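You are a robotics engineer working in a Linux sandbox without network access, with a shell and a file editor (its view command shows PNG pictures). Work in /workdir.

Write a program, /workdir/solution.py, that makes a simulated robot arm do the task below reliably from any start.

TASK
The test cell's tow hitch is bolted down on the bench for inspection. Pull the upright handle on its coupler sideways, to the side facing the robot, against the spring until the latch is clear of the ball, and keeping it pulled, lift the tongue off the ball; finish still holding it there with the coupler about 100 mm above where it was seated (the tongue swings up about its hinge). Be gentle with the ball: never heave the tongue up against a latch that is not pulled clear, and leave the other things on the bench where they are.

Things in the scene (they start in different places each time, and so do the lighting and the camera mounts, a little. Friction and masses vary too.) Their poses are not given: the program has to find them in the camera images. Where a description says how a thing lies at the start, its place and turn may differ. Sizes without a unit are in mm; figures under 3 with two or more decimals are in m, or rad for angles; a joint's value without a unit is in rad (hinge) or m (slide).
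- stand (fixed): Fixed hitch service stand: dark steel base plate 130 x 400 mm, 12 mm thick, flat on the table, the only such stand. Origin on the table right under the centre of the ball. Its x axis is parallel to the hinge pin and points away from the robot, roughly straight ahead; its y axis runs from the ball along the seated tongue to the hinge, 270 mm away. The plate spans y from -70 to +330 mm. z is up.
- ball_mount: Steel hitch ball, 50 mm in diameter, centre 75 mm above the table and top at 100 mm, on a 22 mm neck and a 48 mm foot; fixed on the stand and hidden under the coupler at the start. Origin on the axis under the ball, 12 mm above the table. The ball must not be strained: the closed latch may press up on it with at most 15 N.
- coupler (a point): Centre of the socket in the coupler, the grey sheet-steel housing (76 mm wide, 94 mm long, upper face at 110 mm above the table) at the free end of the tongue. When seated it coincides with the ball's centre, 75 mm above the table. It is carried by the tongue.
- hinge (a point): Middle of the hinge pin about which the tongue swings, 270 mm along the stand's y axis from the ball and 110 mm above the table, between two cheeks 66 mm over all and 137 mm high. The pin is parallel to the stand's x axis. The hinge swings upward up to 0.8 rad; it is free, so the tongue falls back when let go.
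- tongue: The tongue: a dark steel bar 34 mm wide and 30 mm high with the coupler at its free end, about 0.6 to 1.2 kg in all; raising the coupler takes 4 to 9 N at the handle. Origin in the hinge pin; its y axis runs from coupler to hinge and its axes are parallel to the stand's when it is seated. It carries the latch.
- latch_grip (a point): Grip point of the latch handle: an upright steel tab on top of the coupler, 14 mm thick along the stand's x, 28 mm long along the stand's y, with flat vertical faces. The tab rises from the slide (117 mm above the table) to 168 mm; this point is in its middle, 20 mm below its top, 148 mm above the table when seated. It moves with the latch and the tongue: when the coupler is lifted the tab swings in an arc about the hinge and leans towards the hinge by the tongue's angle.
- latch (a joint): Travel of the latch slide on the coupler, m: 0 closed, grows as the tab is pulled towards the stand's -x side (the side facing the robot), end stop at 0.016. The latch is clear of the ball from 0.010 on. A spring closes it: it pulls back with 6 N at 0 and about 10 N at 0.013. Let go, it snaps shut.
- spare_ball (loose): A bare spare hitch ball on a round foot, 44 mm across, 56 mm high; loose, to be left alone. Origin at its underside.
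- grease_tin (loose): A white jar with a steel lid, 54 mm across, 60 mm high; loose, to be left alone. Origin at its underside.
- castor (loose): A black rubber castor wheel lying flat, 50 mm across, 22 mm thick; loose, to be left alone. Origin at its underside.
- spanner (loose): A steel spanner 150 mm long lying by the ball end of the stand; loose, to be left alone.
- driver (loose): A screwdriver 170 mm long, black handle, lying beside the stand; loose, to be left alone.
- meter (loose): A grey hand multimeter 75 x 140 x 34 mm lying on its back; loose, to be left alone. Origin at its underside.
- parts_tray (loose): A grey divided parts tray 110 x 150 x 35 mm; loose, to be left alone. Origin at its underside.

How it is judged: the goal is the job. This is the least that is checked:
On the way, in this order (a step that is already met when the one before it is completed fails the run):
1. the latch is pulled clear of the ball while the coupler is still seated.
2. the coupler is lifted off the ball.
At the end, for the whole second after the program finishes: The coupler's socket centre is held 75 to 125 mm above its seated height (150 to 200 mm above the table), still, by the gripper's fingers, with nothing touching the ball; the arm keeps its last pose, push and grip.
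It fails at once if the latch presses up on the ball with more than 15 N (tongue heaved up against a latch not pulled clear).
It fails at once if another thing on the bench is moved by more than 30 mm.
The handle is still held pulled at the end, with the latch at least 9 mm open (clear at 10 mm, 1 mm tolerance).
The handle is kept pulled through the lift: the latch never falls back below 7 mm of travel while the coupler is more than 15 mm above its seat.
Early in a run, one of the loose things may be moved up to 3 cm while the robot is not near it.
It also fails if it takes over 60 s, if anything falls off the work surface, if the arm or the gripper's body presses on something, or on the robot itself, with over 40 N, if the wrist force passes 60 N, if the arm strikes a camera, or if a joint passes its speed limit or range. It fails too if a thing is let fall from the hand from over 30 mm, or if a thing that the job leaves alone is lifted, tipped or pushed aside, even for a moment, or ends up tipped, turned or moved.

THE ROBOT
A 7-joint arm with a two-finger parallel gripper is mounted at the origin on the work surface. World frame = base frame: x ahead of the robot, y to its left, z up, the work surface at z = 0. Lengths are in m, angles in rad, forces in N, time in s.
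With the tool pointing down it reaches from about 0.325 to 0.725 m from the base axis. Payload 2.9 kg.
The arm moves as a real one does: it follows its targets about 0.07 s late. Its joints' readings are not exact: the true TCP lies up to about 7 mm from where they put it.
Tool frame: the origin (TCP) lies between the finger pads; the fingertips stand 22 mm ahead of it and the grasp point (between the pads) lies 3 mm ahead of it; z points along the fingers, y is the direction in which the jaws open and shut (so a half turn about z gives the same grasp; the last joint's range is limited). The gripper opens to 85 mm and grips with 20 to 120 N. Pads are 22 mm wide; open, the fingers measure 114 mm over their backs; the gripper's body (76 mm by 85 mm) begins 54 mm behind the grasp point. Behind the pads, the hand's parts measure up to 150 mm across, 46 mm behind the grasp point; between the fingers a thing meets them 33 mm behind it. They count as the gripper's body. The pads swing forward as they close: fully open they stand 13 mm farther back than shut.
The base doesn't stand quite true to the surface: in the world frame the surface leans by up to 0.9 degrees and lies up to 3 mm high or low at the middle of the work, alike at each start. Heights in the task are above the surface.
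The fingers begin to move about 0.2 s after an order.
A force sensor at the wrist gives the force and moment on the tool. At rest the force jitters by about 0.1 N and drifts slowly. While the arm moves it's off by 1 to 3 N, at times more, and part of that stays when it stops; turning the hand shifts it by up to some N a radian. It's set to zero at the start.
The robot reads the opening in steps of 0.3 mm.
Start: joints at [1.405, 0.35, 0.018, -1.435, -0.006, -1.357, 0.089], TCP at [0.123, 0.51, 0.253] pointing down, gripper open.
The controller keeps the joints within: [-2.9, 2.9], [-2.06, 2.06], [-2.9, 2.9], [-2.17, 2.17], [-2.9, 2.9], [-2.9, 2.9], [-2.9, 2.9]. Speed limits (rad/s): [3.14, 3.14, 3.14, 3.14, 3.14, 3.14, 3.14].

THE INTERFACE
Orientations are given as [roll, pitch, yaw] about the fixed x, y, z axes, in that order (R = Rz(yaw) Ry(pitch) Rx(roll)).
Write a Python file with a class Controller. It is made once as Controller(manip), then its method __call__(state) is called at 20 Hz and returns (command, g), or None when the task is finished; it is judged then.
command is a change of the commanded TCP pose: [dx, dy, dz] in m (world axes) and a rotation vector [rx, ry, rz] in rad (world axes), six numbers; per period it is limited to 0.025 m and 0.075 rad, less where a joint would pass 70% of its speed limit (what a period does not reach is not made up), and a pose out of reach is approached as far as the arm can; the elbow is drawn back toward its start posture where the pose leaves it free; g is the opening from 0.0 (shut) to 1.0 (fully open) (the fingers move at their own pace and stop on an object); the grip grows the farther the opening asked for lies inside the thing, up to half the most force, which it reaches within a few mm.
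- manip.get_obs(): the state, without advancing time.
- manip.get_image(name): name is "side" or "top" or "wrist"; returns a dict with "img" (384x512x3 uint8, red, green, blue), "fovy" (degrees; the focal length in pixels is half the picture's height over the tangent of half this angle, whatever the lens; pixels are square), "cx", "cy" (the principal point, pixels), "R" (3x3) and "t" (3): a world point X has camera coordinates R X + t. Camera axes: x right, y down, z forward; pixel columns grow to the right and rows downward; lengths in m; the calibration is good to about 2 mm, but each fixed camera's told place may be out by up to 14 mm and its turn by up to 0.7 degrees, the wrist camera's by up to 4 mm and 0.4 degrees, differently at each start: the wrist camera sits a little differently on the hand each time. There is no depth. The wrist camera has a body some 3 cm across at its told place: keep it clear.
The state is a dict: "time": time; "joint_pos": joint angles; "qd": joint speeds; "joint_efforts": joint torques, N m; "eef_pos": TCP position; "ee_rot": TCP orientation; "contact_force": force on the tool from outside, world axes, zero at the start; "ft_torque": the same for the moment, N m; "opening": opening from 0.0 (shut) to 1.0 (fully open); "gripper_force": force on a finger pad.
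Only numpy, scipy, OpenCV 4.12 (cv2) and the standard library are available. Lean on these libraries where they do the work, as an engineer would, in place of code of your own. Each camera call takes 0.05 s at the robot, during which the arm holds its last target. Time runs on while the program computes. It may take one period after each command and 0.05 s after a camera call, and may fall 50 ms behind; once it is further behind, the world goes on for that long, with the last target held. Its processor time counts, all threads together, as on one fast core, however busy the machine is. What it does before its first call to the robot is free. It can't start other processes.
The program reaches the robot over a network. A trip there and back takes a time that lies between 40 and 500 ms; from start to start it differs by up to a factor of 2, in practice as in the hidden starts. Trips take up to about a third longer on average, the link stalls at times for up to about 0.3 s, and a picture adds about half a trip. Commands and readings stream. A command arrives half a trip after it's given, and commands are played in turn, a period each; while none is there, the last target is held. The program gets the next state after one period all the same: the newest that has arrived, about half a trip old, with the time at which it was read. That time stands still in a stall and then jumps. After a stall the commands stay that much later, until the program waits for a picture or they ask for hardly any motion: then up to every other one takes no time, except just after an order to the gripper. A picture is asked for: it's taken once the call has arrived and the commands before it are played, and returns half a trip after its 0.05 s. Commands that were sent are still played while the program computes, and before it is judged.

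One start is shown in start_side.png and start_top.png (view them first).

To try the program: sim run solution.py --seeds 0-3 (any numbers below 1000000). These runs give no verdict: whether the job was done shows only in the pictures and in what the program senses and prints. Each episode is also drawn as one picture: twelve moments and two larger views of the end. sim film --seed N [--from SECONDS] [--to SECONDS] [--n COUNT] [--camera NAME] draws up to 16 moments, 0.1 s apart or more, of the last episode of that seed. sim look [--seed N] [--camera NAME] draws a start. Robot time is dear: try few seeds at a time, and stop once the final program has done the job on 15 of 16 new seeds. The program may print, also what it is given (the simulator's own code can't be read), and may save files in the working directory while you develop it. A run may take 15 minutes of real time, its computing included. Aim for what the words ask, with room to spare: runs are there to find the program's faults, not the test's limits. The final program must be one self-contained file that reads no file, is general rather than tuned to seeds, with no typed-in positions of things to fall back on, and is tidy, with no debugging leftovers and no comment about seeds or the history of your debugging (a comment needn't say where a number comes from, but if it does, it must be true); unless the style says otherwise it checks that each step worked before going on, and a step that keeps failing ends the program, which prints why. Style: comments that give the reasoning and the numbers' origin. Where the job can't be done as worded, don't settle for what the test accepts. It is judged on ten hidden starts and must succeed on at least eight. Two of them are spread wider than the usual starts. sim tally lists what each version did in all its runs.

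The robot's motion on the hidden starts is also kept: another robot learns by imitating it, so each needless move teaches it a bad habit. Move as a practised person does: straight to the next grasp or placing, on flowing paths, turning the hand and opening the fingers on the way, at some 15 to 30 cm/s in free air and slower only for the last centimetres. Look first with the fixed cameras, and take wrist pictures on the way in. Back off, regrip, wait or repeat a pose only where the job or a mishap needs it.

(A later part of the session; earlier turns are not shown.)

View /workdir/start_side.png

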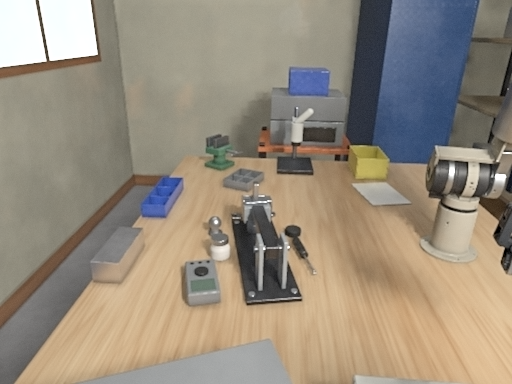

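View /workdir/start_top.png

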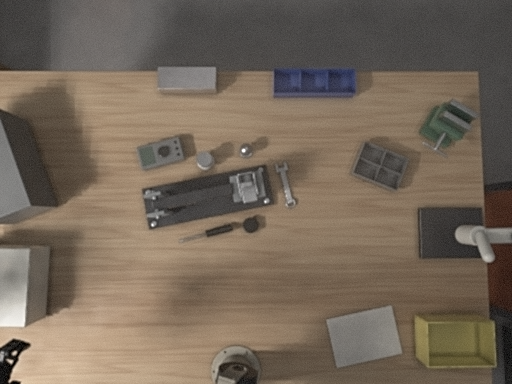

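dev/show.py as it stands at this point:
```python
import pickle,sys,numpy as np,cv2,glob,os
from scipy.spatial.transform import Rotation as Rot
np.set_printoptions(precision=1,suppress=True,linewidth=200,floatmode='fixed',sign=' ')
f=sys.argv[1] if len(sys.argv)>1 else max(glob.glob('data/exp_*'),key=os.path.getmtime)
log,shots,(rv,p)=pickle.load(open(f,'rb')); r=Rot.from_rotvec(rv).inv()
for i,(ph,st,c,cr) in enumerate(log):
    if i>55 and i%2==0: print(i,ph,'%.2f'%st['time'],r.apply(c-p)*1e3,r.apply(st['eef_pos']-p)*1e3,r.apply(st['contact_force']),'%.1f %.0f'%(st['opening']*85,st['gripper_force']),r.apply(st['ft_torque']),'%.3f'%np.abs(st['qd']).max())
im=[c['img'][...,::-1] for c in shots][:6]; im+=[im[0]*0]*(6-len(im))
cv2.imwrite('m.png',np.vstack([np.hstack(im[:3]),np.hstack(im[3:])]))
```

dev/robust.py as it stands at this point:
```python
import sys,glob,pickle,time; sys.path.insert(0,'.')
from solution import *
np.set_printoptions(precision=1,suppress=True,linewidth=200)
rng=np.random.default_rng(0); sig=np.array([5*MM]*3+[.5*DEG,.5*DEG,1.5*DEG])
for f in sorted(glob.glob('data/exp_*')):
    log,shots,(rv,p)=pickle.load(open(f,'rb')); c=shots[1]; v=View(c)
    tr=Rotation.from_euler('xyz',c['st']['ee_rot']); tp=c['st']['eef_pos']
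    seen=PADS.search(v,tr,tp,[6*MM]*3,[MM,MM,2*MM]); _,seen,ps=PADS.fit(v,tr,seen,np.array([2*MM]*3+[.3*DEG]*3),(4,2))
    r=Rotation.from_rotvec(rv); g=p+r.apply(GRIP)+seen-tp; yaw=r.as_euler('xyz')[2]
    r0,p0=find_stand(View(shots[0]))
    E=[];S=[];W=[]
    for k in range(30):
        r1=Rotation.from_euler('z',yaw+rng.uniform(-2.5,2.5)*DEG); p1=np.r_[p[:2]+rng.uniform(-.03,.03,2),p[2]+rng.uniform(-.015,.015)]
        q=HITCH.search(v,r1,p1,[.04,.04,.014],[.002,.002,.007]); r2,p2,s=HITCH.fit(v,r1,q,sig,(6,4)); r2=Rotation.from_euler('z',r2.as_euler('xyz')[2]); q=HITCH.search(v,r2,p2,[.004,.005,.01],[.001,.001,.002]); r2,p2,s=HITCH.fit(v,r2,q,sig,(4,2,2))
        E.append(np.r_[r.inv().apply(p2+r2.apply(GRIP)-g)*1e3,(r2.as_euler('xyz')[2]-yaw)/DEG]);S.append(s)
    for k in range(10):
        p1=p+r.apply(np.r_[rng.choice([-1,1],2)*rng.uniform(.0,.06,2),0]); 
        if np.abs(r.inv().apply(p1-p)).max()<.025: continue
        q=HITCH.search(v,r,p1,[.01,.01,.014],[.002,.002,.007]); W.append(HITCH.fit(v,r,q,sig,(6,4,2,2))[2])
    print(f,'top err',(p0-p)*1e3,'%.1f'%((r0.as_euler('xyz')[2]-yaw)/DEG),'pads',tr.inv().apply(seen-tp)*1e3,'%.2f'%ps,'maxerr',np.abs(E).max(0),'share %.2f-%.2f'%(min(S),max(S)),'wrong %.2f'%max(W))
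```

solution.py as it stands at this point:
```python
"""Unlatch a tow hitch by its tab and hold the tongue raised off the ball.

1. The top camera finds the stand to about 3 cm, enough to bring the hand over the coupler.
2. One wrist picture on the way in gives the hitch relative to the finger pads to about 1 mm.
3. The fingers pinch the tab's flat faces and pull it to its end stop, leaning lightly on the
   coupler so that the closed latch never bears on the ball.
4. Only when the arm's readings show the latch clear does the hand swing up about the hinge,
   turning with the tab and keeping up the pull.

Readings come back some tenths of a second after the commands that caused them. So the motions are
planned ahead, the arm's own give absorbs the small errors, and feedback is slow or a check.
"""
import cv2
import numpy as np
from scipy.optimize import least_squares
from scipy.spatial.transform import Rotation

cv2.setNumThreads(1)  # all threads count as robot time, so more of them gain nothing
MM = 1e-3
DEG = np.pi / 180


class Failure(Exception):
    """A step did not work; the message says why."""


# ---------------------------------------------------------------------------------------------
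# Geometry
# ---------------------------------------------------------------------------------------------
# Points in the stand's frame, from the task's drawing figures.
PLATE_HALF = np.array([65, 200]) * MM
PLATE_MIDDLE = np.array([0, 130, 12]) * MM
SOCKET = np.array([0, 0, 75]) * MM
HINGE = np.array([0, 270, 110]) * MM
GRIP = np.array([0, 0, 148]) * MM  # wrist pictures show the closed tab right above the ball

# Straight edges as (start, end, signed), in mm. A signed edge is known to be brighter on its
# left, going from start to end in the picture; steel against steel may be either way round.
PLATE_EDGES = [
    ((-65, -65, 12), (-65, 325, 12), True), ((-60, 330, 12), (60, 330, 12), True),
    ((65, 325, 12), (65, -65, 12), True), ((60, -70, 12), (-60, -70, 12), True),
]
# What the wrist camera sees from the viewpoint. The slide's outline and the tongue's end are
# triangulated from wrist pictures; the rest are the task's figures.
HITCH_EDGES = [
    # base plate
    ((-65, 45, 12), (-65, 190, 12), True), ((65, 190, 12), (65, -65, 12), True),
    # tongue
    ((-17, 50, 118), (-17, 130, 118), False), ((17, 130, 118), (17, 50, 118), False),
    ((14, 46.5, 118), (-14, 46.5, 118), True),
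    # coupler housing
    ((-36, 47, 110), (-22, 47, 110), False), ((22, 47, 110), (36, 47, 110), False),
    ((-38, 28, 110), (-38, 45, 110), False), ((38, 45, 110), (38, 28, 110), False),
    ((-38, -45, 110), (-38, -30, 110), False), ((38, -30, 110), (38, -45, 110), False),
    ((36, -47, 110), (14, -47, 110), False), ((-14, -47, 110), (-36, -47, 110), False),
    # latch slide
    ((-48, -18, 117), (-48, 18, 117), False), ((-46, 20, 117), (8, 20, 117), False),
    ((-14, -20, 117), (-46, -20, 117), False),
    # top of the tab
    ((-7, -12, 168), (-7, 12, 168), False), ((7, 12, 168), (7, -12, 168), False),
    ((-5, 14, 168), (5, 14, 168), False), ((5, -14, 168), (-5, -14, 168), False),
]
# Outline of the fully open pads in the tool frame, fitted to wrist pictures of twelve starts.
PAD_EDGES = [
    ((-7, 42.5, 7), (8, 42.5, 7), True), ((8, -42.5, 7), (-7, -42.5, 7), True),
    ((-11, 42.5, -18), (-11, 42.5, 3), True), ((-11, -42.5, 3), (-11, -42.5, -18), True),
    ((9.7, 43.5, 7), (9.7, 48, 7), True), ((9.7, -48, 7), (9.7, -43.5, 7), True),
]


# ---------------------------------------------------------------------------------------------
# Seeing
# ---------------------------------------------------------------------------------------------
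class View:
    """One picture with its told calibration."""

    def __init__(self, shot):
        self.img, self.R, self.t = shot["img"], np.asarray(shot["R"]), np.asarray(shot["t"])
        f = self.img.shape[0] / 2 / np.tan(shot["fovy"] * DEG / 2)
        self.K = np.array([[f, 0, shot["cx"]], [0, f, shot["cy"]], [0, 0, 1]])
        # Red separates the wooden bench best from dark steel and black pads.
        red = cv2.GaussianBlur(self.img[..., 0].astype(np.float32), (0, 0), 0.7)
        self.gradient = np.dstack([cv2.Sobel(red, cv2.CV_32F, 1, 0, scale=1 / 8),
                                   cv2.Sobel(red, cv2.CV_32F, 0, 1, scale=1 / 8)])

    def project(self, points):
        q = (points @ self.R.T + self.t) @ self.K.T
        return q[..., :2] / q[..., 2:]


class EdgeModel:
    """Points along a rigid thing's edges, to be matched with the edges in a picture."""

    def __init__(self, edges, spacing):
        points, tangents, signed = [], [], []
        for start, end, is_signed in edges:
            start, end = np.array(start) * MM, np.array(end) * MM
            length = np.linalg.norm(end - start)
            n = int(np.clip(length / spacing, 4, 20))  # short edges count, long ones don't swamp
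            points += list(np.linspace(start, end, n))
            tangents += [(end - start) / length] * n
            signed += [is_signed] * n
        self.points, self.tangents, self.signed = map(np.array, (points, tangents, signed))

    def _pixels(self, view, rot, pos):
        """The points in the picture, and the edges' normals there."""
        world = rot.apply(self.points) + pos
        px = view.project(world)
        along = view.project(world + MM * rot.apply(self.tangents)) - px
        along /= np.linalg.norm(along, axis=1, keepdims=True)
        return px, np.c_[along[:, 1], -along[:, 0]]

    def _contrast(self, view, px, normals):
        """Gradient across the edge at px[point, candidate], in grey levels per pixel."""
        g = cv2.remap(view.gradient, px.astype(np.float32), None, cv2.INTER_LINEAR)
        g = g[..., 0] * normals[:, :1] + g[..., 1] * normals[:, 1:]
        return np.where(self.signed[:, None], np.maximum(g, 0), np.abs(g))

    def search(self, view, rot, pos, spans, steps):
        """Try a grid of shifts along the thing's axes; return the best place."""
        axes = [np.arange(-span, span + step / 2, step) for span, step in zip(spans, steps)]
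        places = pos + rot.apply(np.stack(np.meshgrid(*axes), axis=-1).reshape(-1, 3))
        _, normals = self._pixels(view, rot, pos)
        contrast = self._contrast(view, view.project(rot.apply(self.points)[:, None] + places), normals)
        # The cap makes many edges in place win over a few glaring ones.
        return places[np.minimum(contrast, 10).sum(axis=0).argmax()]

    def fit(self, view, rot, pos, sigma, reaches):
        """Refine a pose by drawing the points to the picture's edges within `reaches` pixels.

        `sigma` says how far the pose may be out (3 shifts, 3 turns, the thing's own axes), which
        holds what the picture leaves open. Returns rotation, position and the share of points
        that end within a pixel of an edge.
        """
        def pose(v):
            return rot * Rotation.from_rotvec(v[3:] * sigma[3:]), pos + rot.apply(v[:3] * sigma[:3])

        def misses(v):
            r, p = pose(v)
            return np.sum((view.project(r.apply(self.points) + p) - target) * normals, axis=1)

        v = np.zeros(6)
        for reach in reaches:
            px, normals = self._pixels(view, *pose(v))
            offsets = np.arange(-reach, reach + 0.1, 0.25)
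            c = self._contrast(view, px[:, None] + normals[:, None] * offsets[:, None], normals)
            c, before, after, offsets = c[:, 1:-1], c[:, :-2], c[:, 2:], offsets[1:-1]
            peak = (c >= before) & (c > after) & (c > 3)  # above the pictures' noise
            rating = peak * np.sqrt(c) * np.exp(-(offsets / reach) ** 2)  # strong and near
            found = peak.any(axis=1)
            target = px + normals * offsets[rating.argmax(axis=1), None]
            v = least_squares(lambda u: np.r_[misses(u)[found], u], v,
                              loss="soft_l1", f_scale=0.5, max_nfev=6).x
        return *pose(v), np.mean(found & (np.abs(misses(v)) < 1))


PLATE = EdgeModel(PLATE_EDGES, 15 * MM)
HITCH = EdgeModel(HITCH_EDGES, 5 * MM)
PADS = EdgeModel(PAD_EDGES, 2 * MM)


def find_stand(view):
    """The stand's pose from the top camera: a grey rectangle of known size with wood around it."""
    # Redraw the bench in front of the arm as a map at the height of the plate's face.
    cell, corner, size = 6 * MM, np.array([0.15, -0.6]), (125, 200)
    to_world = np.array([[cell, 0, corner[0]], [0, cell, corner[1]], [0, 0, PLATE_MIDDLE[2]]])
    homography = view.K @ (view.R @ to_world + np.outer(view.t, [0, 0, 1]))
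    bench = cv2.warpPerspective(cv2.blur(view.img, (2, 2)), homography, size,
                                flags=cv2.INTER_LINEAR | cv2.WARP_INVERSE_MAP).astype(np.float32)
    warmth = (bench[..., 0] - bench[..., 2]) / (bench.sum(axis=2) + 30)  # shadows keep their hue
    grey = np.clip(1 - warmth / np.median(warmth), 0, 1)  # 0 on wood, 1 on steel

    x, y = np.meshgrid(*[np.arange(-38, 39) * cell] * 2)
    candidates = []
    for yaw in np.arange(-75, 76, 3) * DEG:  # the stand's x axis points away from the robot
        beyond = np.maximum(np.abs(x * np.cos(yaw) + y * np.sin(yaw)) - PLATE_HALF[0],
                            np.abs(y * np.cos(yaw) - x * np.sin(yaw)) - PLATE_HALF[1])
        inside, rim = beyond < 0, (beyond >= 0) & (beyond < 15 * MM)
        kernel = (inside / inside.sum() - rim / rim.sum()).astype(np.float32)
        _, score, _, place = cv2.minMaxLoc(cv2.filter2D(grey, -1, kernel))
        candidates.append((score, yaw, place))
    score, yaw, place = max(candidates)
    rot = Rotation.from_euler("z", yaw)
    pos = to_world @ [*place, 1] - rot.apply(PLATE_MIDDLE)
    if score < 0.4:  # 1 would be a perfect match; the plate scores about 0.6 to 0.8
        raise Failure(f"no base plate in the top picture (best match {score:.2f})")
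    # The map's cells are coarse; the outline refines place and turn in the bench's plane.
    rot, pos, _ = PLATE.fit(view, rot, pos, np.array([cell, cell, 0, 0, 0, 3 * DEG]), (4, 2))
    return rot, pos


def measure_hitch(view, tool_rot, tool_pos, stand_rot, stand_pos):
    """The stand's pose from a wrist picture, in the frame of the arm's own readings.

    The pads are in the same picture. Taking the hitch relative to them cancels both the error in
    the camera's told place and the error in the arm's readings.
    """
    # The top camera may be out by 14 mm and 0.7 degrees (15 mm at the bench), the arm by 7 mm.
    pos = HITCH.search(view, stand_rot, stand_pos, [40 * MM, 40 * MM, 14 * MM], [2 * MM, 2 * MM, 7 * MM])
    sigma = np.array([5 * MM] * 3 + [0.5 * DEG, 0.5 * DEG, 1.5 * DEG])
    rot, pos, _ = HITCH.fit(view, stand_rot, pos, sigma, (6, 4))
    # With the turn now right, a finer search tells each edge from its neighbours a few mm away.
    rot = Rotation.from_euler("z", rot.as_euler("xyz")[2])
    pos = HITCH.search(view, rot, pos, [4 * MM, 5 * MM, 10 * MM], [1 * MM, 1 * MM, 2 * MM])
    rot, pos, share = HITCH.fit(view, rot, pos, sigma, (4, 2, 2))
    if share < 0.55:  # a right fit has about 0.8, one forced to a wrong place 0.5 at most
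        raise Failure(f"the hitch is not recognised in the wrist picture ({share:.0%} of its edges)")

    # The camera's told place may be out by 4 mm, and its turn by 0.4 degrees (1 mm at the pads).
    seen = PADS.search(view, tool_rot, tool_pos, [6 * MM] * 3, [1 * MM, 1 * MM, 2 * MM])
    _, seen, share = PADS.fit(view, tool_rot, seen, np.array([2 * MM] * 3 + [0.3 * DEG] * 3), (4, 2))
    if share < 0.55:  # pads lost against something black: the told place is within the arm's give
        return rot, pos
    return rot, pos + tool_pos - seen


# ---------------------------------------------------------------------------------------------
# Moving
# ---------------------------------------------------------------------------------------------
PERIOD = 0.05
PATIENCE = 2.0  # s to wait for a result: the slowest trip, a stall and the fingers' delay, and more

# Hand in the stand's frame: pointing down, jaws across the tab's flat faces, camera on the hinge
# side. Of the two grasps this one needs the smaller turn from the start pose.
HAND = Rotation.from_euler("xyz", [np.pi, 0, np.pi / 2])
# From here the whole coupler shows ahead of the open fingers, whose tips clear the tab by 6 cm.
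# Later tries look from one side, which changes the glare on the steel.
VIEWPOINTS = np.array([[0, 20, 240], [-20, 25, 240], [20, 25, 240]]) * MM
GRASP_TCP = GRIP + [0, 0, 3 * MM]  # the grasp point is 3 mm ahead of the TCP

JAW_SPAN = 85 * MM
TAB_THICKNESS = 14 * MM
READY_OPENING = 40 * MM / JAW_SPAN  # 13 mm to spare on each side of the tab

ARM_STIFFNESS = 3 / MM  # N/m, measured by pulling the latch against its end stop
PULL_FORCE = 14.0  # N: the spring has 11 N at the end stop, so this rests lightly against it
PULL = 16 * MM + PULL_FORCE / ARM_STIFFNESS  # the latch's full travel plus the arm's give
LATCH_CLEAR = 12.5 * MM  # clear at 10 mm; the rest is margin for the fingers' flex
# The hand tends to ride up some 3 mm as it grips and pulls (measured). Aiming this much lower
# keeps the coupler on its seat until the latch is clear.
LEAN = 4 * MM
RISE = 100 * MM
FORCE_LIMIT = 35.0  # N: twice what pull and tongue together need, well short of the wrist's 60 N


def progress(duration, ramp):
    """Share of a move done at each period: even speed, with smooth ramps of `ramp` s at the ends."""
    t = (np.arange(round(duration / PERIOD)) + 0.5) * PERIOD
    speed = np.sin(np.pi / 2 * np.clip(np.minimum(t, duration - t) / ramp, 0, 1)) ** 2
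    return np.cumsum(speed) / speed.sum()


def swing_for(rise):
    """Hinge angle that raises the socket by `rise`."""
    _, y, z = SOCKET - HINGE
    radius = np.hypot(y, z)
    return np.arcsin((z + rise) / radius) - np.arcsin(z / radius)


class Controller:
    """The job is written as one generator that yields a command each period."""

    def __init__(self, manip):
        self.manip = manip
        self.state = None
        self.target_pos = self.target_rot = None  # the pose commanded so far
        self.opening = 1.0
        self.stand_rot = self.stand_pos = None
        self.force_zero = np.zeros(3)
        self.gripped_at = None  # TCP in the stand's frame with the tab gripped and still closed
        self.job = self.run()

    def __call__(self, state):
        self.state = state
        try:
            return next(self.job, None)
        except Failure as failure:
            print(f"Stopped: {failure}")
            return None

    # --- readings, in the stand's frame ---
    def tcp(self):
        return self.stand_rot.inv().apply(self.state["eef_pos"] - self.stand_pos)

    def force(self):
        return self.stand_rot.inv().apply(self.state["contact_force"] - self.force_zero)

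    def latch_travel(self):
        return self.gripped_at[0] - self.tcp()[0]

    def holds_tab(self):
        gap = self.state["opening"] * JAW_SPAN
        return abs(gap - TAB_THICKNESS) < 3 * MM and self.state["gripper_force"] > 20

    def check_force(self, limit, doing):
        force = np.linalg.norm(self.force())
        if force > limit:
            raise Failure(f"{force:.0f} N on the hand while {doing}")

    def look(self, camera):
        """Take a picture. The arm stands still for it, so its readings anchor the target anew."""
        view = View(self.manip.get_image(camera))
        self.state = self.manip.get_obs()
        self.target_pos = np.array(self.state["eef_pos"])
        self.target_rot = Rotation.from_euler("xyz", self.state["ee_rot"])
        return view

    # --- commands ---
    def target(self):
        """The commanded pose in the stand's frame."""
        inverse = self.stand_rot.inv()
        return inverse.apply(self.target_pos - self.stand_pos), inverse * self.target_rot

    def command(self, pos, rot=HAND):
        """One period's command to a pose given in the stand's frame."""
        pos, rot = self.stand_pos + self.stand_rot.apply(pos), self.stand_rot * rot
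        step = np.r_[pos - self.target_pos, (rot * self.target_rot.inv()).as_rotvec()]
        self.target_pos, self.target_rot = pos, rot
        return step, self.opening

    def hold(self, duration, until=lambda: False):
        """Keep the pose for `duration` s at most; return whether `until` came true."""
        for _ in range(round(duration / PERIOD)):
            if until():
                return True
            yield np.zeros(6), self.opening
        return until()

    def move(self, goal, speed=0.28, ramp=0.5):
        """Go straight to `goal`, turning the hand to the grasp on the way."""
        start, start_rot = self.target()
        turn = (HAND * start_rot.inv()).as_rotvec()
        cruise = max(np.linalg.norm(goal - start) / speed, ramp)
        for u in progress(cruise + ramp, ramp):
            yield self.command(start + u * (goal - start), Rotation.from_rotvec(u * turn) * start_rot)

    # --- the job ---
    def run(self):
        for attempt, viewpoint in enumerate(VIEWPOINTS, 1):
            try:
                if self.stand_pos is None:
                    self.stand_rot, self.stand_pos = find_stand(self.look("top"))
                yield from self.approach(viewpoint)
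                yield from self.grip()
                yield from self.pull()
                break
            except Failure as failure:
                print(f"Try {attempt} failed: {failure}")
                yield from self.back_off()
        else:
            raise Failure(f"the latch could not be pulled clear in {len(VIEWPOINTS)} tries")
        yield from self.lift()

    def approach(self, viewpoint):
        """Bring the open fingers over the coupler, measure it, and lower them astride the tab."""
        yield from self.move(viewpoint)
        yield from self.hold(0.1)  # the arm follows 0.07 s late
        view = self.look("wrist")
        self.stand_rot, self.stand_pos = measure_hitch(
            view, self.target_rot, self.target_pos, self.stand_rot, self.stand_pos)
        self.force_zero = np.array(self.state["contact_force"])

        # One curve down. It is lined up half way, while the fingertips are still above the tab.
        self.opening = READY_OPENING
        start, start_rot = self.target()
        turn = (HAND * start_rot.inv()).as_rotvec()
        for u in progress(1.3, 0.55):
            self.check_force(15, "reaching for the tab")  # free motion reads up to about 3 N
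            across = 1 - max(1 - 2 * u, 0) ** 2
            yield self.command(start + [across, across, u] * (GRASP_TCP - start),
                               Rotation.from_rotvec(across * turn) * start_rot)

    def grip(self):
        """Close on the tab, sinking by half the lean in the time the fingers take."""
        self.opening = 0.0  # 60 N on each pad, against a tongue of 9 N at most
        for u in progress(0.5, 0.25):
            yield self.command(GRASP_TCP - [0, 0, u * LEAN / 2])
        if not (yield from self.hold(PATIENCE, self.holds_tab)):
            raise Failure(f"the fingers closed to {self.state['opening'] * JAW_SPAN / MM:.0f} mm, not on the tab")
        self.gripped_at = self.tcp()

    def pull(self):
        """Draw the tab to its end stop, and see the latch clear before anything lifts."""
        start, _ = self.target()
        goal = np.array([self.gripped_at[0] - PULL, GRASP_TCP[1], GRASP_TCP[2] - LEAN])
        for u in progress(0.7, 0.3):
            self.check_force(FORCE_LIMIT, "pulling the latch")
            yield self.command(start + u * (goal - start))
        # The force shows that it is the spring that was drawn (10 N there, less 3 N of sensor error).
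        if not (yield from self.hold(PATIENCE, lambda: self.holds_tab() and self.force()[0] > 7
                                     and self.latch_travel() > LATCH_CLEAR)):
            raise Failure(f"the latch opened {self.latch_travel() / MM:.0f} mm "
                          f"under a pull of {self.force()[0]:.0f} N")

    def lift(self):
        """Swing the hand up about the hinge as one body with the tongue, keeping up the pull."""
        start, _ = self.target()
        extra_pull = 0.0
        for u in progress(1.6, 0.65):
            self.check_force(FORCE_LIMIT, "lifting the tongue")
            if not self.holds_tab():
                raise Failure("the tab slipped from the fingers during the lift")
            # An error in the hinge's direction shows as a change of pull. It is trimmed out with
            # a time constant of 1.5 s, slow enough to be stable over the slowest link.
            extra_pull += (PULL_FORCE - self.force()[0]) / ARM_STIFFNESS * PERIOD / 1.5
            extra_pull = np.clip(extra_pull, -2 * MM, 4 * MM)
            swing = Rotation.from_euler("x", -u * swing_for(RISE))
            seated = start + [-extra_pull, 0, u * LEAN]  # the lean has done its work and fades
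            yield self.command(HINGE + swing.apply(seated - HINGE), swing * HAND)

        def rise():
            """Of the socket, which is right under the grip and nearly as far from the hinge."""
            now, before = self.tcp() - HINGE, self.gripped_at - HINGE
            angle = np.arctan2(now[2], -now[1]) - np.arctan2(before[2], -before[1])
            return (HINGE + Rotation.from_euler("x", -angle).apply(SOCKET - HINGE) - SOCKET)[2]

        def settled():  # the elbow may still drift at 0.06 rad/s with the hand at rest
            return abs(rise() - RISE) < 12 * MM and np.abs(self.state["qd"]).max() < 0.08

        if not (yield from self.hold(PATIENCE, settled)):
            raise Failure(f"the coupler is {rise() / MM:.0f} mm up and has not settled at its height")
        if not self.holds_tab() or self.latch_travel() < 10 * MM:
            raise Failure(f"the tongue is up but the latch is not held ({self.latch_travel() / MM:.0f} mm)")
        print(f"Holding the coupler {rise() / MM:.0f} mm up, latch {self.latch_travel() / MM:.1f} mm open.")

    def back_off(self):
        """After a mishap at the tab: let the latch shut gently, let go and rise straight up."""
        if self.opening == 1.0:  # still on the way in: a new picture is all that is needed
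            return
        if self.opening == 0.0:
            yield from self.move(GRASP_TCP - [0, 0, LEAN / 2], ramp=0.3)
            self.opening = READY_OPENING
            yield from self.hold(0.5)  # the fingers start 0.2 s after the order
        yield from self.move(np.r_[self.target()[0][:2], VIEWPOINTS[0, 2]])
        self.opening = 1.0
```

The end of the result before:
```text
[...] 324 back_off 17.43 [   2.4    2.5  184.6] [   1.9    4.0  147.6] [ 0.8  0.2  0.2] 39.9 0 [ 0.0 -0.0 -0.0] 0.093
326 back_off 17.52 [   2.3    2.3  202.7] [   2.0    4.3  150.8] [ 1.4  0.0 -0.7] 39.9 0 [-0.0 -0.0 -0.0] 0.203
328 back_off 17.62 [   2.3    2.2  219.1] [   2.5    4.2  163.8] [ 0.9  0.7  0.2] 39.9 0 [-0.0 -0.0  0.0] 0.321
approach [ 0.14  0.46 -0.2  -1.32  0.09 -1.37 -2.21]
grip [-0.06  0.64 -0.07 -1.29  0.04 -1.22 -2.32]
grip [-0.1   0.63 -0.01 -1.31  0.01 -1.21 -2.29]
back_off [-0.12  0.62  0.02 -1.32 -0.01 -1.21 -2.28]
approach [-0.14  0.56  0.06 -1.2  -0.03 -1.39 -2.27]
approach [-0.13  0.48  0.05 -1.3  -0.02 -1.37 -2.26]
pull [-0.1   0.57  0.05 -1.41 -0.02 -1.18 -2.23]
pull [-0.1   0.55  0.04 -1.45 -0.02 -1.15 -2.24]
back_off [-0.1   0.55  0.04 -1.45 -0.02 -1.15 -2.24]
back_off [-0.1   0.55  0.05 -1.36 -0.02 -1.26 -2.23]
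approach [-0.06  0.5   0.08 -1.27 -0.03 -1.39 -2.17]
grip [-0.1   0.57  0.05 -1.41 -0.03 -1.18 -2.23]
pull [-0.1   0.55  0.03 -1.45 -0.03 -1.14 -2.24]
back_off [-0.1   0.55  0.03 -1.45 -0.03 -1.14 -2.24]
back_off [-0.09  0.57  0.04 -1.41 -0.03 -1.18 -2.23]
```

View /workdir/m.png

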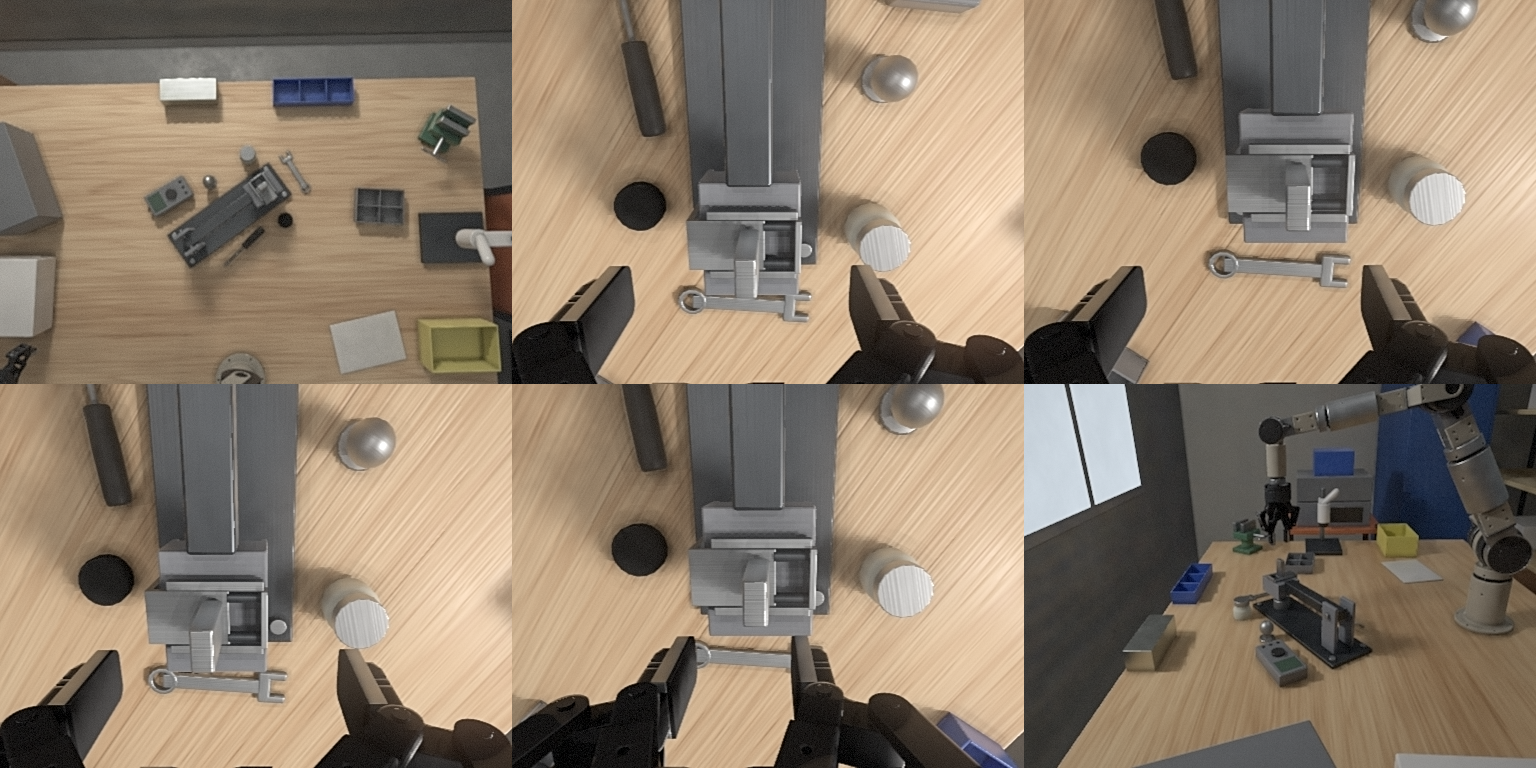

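```bash
cd /workdir; python3 - <<'E'
s=open('solution.py').read()
def rep(a,b):
    global s
    assert s.count(a)==1,a
    s=s.replace(a,b)
def between(a,b,new):
    global s
    i=s.index(a); j=s.index(b,i); s=s[:i]+new+s[j:]
between('ARM_STIFFNESS = 3','RISE = 100','''# The arm's stiffness, measured at the tab. Along the pull it is the greatest seen: with the stand
# turned far round it is only about half that.
PULL_STIFFNESS, LEAN_STIFFNESS = 3 / MM, 5 / MM  # N/m
PULL = 22 * MM  # the latch's full 16 mm, and 6 mm for the arm's give
PULL_FORCE = 14.0  # N: the spring has 11 N at the end stop, so this rests lightly against it
LATCH_CLEAR = 12.5 * MM  # clear at 10 mm; the rest is margin for the fingers' flex
# The hand can ride up some 3 mm as it grips and pulls (measured). Aiming lower, and trimming to a
# light pressure, keeps the coupler on its seat until the latch is clear.
LEAN = 4 * MM
LEAN_FORCE = 4.0  # N, just above the force sensor's error
TRIM_TIME = 1.2  # s, time constant of the force trims: stable with readings 0.8 s late
''')
between('    def pull(self):','    def lift(self):','''    def pull(self):
        """Draw the tab to its end stop, and see the latch clear before anything lifts."""
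        start, _ = self.target()
        goal = np.array([self.gripped_at[0] - PULL, GRASP_TCP[1], GRASP_TCP[2] - LEAN])
        planned = progress(0.7, 0.3)
        trim = np.zeros(3)
        for k in range(len(planned) + round(1.5 * PATIENCE / PERIOD)):
            self.check_force(FORCE_LIMIT, "pulling the latch")
            pull, _, lean = self.force()
            travel = self.latch_travel()
            if k >= len(planned):
                # The force shows that it is the spring that is drawn: 10 N, less 3 N of error.
                if travel > LATCH_CLEAR and pull > 7 and self.holds_tab():
                    return
                # Where the arm gives more than planned for, the slide stops part way: draw on.
                # At 8 mm/s the late readings carry it just about to the end stop.
                if travel > 3 * MM and self.at_rest() and pull < 1.5 * PULL_FORCE:
                    trim[0] -= 8 * MM * PERIOD
            trim[2] += (lean - LEAN_FORCE) / LEAN_STIFFNESS * PERIOD / TRIM_TIME
            u = planned[min(k, len(planned) - 1)]
            yield self.command(start + u * (goal - start) + trim)
        raise Failure(f"the latch opened {travel / MM:.0f} mm under a pull of {pull:.0f} N")

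''')
between('            # An error in the hinge','            extra_pull = np.clip','''            # An error in the hinge's direction shows as a change of pull, and is trimmed out.
            extra_pull += (PULL_FORCE - self.force()[0]) / PULL_STIFFNESS * PERIOD / TRIM_TIME
''')
rep('''        extra_pull = 0.0
''','''        lean = GRASP_TCP[2] - start[2]
        extra_pull = 0.0
''')
rep("u * LEAN]  #","u * lean]  #")
between('        def settled():','        if not (yield from self.hold(PATIENCE, settled','''        def settled():
            return abs(rise() - RISE) < 12 * MM and self.at_rest()

''')
rep('''    def holds_tab(self):''','''    def at_rest(self):
        return np.abs(self.state["qd"]).max() < 0.08  # the elbow alone may drift at 0.06 rad/s

    def holds_tab(self):''')
between('    pos = HITCH.search(view, stand_rot','    if share < 0.55:  # a right','''    pos = HITCH.search(view, stand_rot, stand_pos, [40 * MM, 40 * MM, 14 * MM], [2 * MM, 2 * MM, 7 * MM])
    sigma = np.array([5 * MM] * 3 + [0.5 * DEG, 0.5 * DEG, 1.5 * DEG])
    rot, pos, _ = HITCH.fit(view, stand_rot, pos, sigma, (6, 4))
    # Distance is the least sure, and at a wrong one some edges catch on their neighbours: so
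    # finish from several places along the line of sight and keep the best.
    rot = Rotation.from_euler("z", rot.as_euler("xyz")[2])
    sight = pos + rot.apply(GRIP) + view.R.T @ view.t
    sight /= np.linalg.norm(sight)
    rot, pos, share = max((HITCH.fit(view, rot, pos + d * MM * sight, sigma, (3, 2, 2)) for d in (-8, -4, 0, 4, 8)),
                          key=lambda fit: fit[2])
''')
open('solution.py','w').write(s)
E
cat > dev/robust.py <<'E'
import sys,glob,pickle,time; sys.path.insert(0,'.')
from solution import *
import solution
np.set_printoptions(precision=1,suppress=True,linewidth=200)
rng=np.random.default_rng(0); S=[]
_f=HITCH.fit
def f_(*a):
    o=_f(*a); S.append(o[2]); return o
HITCH.fit=f_
for f in sorted(glob.glob('data/exp_*')):
    log,shots,(rv,p)=pickle.load(open(f,'rb')); c=shots[1]; v=View(c)
    tr=Rotation.from_euler('xyz',c['st']['ee_rot']); tp=c['st']['eef_pos']
    seen=PADS.search(v,tr,tp,[6*MM]*3,[MM,MM,2*MM]); _,seen,ps=PADS.fit(v,tr,seen,np.array([2*MM]*3+[.3*DEG]*3),(4,2))
    r=Rotation.from_rotvec(rv); g=p+r.apply(GRIP); yaw=r.as_euler('xyz')[2]
    r0,p0=find_stand(View(shots[0])); E=[];Q=[]
    for k in range(int(sys.argv[1])):
        r1=Rotation.from_euler('z',yaw+rng.uniform(-2.5,2.5)*DEG); p1=np.r_[p[:2]+rng.uniform(-.03,.03,2),p[2]+rng.uniform(-.015,.015)]
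        t=time.time();r2,p2=measure_hitch(v,tr,tp,r1,p1);t=time.time()-t
        E.append(np.r_[r.inv().apply(p2+r2.apply(GRIP)-g)*1e3,(r2.as_euler('xyz')[2]-yaw)/DEG]);Q.append(max(S[-5:]))
    print(f,'top err',(p0-p)*1e3,'%.1f'%((r0.as_euler('xyz')[2]-yaw)/DEG),'pads',tr.inv().apply(seen-tp)*1e3,'%.2f'%ps,'med',np.median(E,0),'spread',np.ptp(E,0),'share %.2f-%.2f'%(min(Q),max(Q)),'%.2f'%t)
E
python3 dev/robust.py 25
sed -i '1i import numpy as np; np.set_printoptions(suppress=True)' dev/wrap.py
cat solution.py dev/wrap.py > dev/logged.py; sim run dev/logged.py --seeds 8
cat solution.py > dev/fault.py; cat >> dev/fault.py <<'E'
_mh=measure_hitch; _n=[0]
def measure_hitch(*a):
    r,p=_mh(*a); _n[0]+=1
    return r,(p+r.apply([0,-.033,0]) if _n[0]==1 else p)
E
cat dev/wrap.py >> dev/fault.py; sim run dev/fault.py --seeds 1;  python3 dev/show.py | tail -40
```

```text
data/exp_41580.pkl top err [-11.2  -2.2   9.1] 0.0 pads [-3.6  0.4  0.9] 0.88 med [0.  0.1 0.1 0. ] spread [0.6 2.  1.3 0.2] share 0.77-0.80 0.09
data/exp_50877.pkl top err [-3.1  1.2 10. ] -1.1 pads [ 1.4 -1.3  2.6] 0.79 med [-0.   0.1  0.1  0. ] spread [0.1 0.1 0.2 0. ] share 0.87-0.91 0.08
data/exp_52377.pkl top err [ 3.  -0.3  9.9] -0.4 pads [ 3.  -0.7  1.3] 0.88 med [-0.   0.   0.1 -0. ] spread [0.2 0.3 0.6 0.1] share 0.86-0.88 0.10
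data/exp_52789.pkl top err [ 2.2 -6.4 10. ] 0.1 pads [ 0.5 -0.5 -3.5] 0.88 med [-0.  0.  0. -0.] spread [0.1 0.2 0.4 0.1] share 0.82-0.85 0.08
data/exp_53799.pkl top err [  6.1 -10.8   9.7] -0.4 pads [ 0.7 -1.3 -2.4] 0.90 med [ 0.  -0.   0.1  0. ] spread [0.2 7.4 0.8 0.1] share 0.72-0.84 0.08
data/exp_5413.pkl top err [16.9  1.4 11. ] -0.0 pads [-3.3 -0.7 -0.3] 0.83 med [-0.6  1.8  2.1  0.1] spread [1.  2.4 2.7 0.5] share 0.82-0.87 0.09
data/exp_54222.pkl top err [ 5.2 -7.4  9. ] -0.1 pads [-0.  -3.  -0.9] 0.83 med [-0.6 -0.7 -1.6  0.3] spread [0.3 0.5 5.  0.3] share 0.66-0.84 0.09
data/exp_57555.pkl top err [-5.4 22.3  9.1] -0.0 pads [-0.8 -4.3 -1.2] 0.88 med [ 2.5  2.5 -0.8  0.2] spread [0.1 0.2 0.8 0. ] share 0.88-0.91 0.09
seed 8: ran (10.57 s, 0.19 s of it while the program computed)
  peaks (forces smoothed over 0.04 s; joint_speed as a share of its limit): {'wrist_N': 17.18, 'joint_speed': 0.35}
  printed:
    Holding the coupler 99 mm up, latch 16.1 mm open.
    /workdir/data/exp_54302.pkl [ 0.543  0.04  -0.01 ] [-0.1  0.  39.4]
    approach t 4.98 Fmin [-1.7 -2.2 -1.3] Fmax [1.3 1.9 0.7] end [  0.2  -0.6 166.7]
    grip t 5.63 Fmin [-0.2 -0.3 -0.4] Fmax [0.3 0.  0.3] end [  0.1  -0.4 149.4]
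    pull t 6.48 Fmin [-6.5 -6.6  6.9] Fmax [ 9.4  4.  15.9] end [-11.3  -0.3 149.1]
    lift t 8.23 Fmin [ 9.6 -9.5 -2.2] Fmax [14.5 -5.2 11.4] end [-16.7  29.4 243.6]
seed 8 drawn, picture: /workdir/pics/film_12_8.png
1 run
seed 1: ran (17.9 s, 0.39 s of it while the program computed)
  peaks (forces smoothed over 0.04 s; joint_speed as a share of its limit): {'wrist_N': 22.86, 'joint_speed': 0.34}
  printed:
    Try 1 failed: the fingers closed to 0 mm, not on the tab
    Holding the coupler 98 mm up, latch 17.2 mm open.
    /workdir/data/exp_57528.pkl [ 0.575 -0.08  -0.01 ] [ 0.8  0.5 34.9]
    approach t 12.68 Fmin [-2.8 -1.9 -1.1] Fmax [1.2 2.  1.6] end [  1.    1.2 158.5]
    grip t 13.28 Fmin [-0.9 -0.8 -0.5] Fmax [0.3 0.5 0.6] end [ -0.9  -1.  149.6]
    pull t 14.07 Fmin [-0.6 -7.9  2.4] Fmax [ 9.4 -0.5 19.7] end [-11.1  -0.9 149.1]
    lift t 15.78 Fmin [  9.7 -16.   -1.9] Fmax [17.8 -8.1 18.1] end [-17.   30.2 242.6]
seed 1 drawn, picture: /workdir/pics/film_13_1.png
1 run
212 approach 11.93 [ -1.4  -0.6 207.9] [-17.4  -7.6 239.9] [ 0.6 -0.2  1.9] 71.7 0 [-0.0  0.0 -0.0] 0.067
214 approach 12.03 [  0.0  -0.0 195.9] [-12.2  -5.3 233.0] [ 1.3 -0.4  1.2] 57.6 0 [-0.0 -0.0 -0.0] 0.145
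216 approach 12.12 [ -0.0   0.0 183.9] [ -6.0  -2.4 221.8] [ 1.6  0.1  0.4] 42.4 0 [-0.0 -0.0 -0.0] 0.202
218 approach 12.22 [  0.0  -0.0 172.3] [ -1.2  -0.1 209.0] [ 1.2  1.0  1.6] 39.9 0 [-0.0 -0.0 -0.0] 0.253
220 approach 12.32 [  0.0  -0.0 162.4] [   1.8    2.0  196.3] [ 1.3 -0.3  0.4] 39.9 0 [-0.0 -0.0 -0.0] 0.272
222 approach 12.43 [ -0.0   0.0 155.6] [   3.6    3.7  184.0] [ 0.8  0.2  1.4] 39.9 0 [ 0.0 -0.0 -0.0] 0.273
224 approach 12.53 [  0.0  -0.0 152.0] [   3.6    3.7  172.2] [ 0.9  0.5  1.1] 39.9 0 [-0.0 -0.0 -0.0] 0.246
226 approach 12.62 [  0.0  -0.0 151.0] [   1.8    2.0  162.3] [ 1.1  0.4  0.6] 39.9 0 [-0.0 -0.0 -0.0] 0.189
228 grip 12.72 [   0.0    0.0  151.0] [   0.2    0.4  155.5] [ 0.5  0.2  0.8] 39.9 0 [-0.0 -0.0 -0.0] 0.115
230 grip 12.82 [  0.0  -0.0 150.7] [ -1.2  -1.2 152.0] [ 1.1  0.4  0.6] 39.9 0 [-0.0 -0.0 -0.0] 0.050
232 grip 12.93 [ -0.0   0.0 150.0] [ -1.7  -1.9 151.1] [ 1.3  0.2  0.9] 39.9 0 [-0.0 -0.0 -0.0] 0.012
234 grip 13.03 [  0.0  -0.0 149.3] [ -1.2  -1.5 151.1] [ 1.0  0.3  0.9] 39.9 0 [-0.0 -0.0 -0.0] 0.003
236 grip 13.12 [ -0.0   0.0 149.0] [ -1.1  -1.5 151.1] [ 1.2  0.3  0.9] 39.9 0 [-0.0 -0.0 -0.0] 0.010
238 grip 13.22 [  0.0  -0.0 149.0] [ -1.0  -1.3 150.1] [ 1.1  0.2  0.7] 25.5 0 [-0.0 -0.0 -0.0] 0.017
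240 pull 13.32 [ -0.0  -0.0 149.0] [  0.2  -0.9 149.6] [ 2.0 -3.7  2.9] 13.3 62 [-0.6 -0.4  0.0] 0.074
242 pull 13.43 [ -1.5  -0.0 148.9] [  0.3  -0.9 149.6] [ 0.7 -2.6  4.5] 13.3 62 [-0.3 -0.1  0.0] 0.017
244 pull 13.53 [ -5.5  -0.0 148.5] [  0.3  -0.9 149.6] [ 1.4 -1.8  3.5] 13.3 62 [-0.2 -0.2  0.0] 0.009
246 pull 13.62 [-10.9  -0.0 148.0] [  0.3  -0.9 149.6] [ 2.3 -2.6  4.5] 13.3 62 [-0.4 -0.3  0.0] 0.010
248 pull 13.72 [-16.3   0.0 147.6] [  0.2  -0.9 149.4] [ 5.0 -3.4 13.0] 13.3 64 [-0.4 -0.7 -0.0] 0.042
250 pull 13.82 [-20.3  -0.0 147.4] [ -0.7  -0.9 149.2] [ 8.0 -5.9 18.3] 13.3 65 [-0.3 -1.1 -0.0] 0.109
252 pull 13.93 [-21.7   0.0 147.5] [ -4.4  -0.9 149.2] [ 8.8 -7.4 19.0] 13.3 65 [-0.3 -1.3  0.0] 0.130
254 pull 14.03 [-21.8   0.0 147.8] [ -9.2  -0.9 149.1] [ 9.7 -7.3 19.5] 13.3 65 [-0.3 -1.4 -0.0] 0.118
256 lift 14.12 [-21.8   0.0 147.9] [-12.5  -0.9 149.1] [10.9 -7.9 18.5] 13.3 65 [-0.4 -1.5 -0.0] 0.061
258 lift 14.22 [-22.0   0.1 148.6] [-13.8  -0.9 149.2] [11.4 -8.4 17.6] 13.3 64 [-0.5 -1.5 -0.0] 0.010
260 lift 14.32 [-22.1   0.4 151.0] [-13.8  -0.9 149.2] [11.6 -8.7 17.1] 13.3 64 [-0.6 -1.5 -0.1] 0.001
262 lift 14.43 [-22.2   1.2 155.7] [-13.8  -0.9 149.2] [11.7 -9.1 15.9] 13.3 64 [-0.6 -1.5 -0.1] 0.003
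264 lift 14.53 [-22.3   2.5 163.0] [-14.6  -0.9 149.2] [11.9 -9.5 14.6] 13.3 64 [-0.7 -1.6 -0.0] 0.051
266 lift 14.62 [-22.3   4.5 172.3] [-16.0  -0.8 149.5] [ 15.0 -12.9   4.3] 13.3 62 [-1.2 -1.7  0.0] 0.094
268 lift 14.72 [-22.2   7.1 182.7] [-16.1  -0.5 151.9] [ 17.4 -15.6  -0.0] 13.3 62 [-1.5 -2.1  0.0] 0.148
270 lift 14.82 [-22.2  10.2 193.2] [-16.2   0.7 159.1] [ 17.4 -15.6   0.2] 13.3 62 [-1.6 -2.1  0.1] 0.221
272 lift 14.93 [-22.1  13.7 203.6] [-16.3   2.6 168.6] [ 16.4 -15.3  -0.1] 13.3 62 [-1.7 -2.1  0.2] 0.278
274 lift 15.02 [-22.1  17.6 213.8] [-16.4   4.9 178.3] [ 15.6 -14.7   0.1] 13.3 62 [-1.7 -2.1  0.2] 0.314
276 lift 15.12 [-22.1  21.8 223.7] [-16.5   8.1 189.9] [ 15.2 -13.5  -0.2] 13.3 62 [-1.7 -2.1  0.3] 0.335
278 lift 15.22 [-22.1  25.9 232.3] [-16.6  11.3 199.6] [ 14.6 -12.7  -0.9] 13.3 62 [-1.6 -2.1  0.4] 0.357
280 lift 15.32 [-22.1  29.3 238.9] [-16.7  15.4 211.0] [ 14.7 -12.6  -0.7] 13.3 61 [-1.6 -2.1  0.5] 0.381
282 lift 15.43 [-22.1  31.6 243.2] [-16.8  19.6 221.1] [ 13.9 -12.2   0.7] 13.3 61 [-1.5 -2.1  0.6] 0.385
284 lift 15.52 [-22.2  32.8 245.3] [-16.9  23.4 229.3] [ 13.7 -11.0   0.2] 13.3 61 [-1.6 -2.0  0.6] 0.332
286 lift 15.62 [-22.3  33.1 245.8] [-17.0  27.2 236.8] [ 13.1 -11.1  -0.2] 13.3 61 [-1.7 -1.9  0.7] 0.243
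288 lift 15.72 [-22.3  33.1 245.9] [-17.0  29.5 241.2] [ 13.5 -11.3  -0.3] 13.3 61 [-1.7 -1.9  0.7] 0.144
290  15.82 [-22.3  33.1 245.9] [-17.0  30.6 243.3] [ 13.8 -11.4  -0.5] 13.3 61 [-1.8 -1.9  0.7] 0.063
```

```bash
cd /workdir; python3 - <<'E'
s=open('solution.py').read()
i=s.index('    # Distance is the least sure'); j=s.index('    if share < 0.55:  # a right')
s=s[:i]+'''    # The coupler has parallel edges a few mm apart, and a fit can catch on the wrong ones. So start
    # it again from several places along the tongue, then along the line of sight; keep the best.
    sight = pos + rot.apply(GRIP) + view.R.T @ view.t
    for direction in (rot.apply([0, 1, 0]), sight / np.linalg.norm(sight)):
        level = Rotation.from_euler("z", rot.as_euler("xyz")[2])
        fits = [HITCH.fit(view, level, pos + d * MM * direction, sigma, (3, 2, 2)) for d in (-8, -4, 0, 4, 8)]
        rot, pos, share = max(fits, key=lambda fit: fit[2])
'''+s[j:]
open('solution.py','w').write(s)
E
python3 dev/robust.py 25
```

```text
data/exp_41580.pkl top err [-11.2  -2.2   9.1] 0.0 pads [-3.6  0.4  0.9] 0.88 med [0.  0.  0.1 0. ] spread [0.5 1.8 0.3 0.1] share 0.76-0.80 0.12
data/exp_50877.pkl top err [-3.1  1.2 10. ] -1.1 pads [ 1.4 -1.3  2.6] 0.79 med [0.  0.1 0.2 0. ] spread [0.1 0.1 0.2 0. ] share 0.89-0.91 0.13
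data/exp_52377.pkl top err [ 3.  -0.3  9.9] -0.4 pads [ 3.  -0.7  1.3] 0.88 med [-0. -0.  0.  0.] spread [0.2 0.2 0.5 0.1] share 0.85-0.88 0.12
data/exp_52789.pkl top err [ 2.2 -6.4 10. ] 0.1 pads [ 0.5 -0.5 -3.5] 0.88 med [-0.1  0.1  0.1 -0.1] spread [0.1 0.1 0.3 0.1] share 0.82-0.84 0.16
data/exp_53799.pkl top err [  6.1 -10.8   9.7] -0.4 pads [ 0.7 -1.3 -2.4] 0.90 med [-0.   0.   0.1 -0. ] spread [0.1 0.1 0.2 0. ] share 0.82-0.83 0.13
data/exp_5413.pkl top err [16.9  1.4 11. ] -0.0 pads [-3.3 -0.7 -0.3] 0.83 med [ 0.3  2.   3.  -0.3] spread [1.  2.  2.5 0.5] share 0.84-0.88 0.12
data/exp_54222.pkl top err [ 5.2 -7.4  9. ] -0.1 pads [-0.  -3.  -0.9] 0.83 med [-0.6 -0.8 -1.7  0.3] spread [0.2 0.2 0.3 0.1] share 0.80-0.84 0.13
data/exp_54302.pkl top err [ 4.4 -6.9 10.3] -0.4 pads [-0.  -3.  -0.9] 0.83 med [ 0.1 -0.2 -0.4  0.1] spread [0.1 0.3 0.5 0.1] share 0.80-0.84 0.13
data/exp_57528.pkl top err [-5.1 17.6  9.7] -0.0 pads [-0.8 -4.3 -1.2] 0.88 med [ 0.2 -0.2  0.1  0.2] spread [0.1 0.3 0.8 0. ] share 0.88-0.91 0.13
data/exp_57555.pkl top err [-5.4 22.3  9.1] -0.0 pads [-0.8 -4.3 -1.2] 0.88 med [ 2.5  2.5 -0.7  0.1] spread [0.1 0.3 0.7 0. ] share 0.87-0.91 0.13
```

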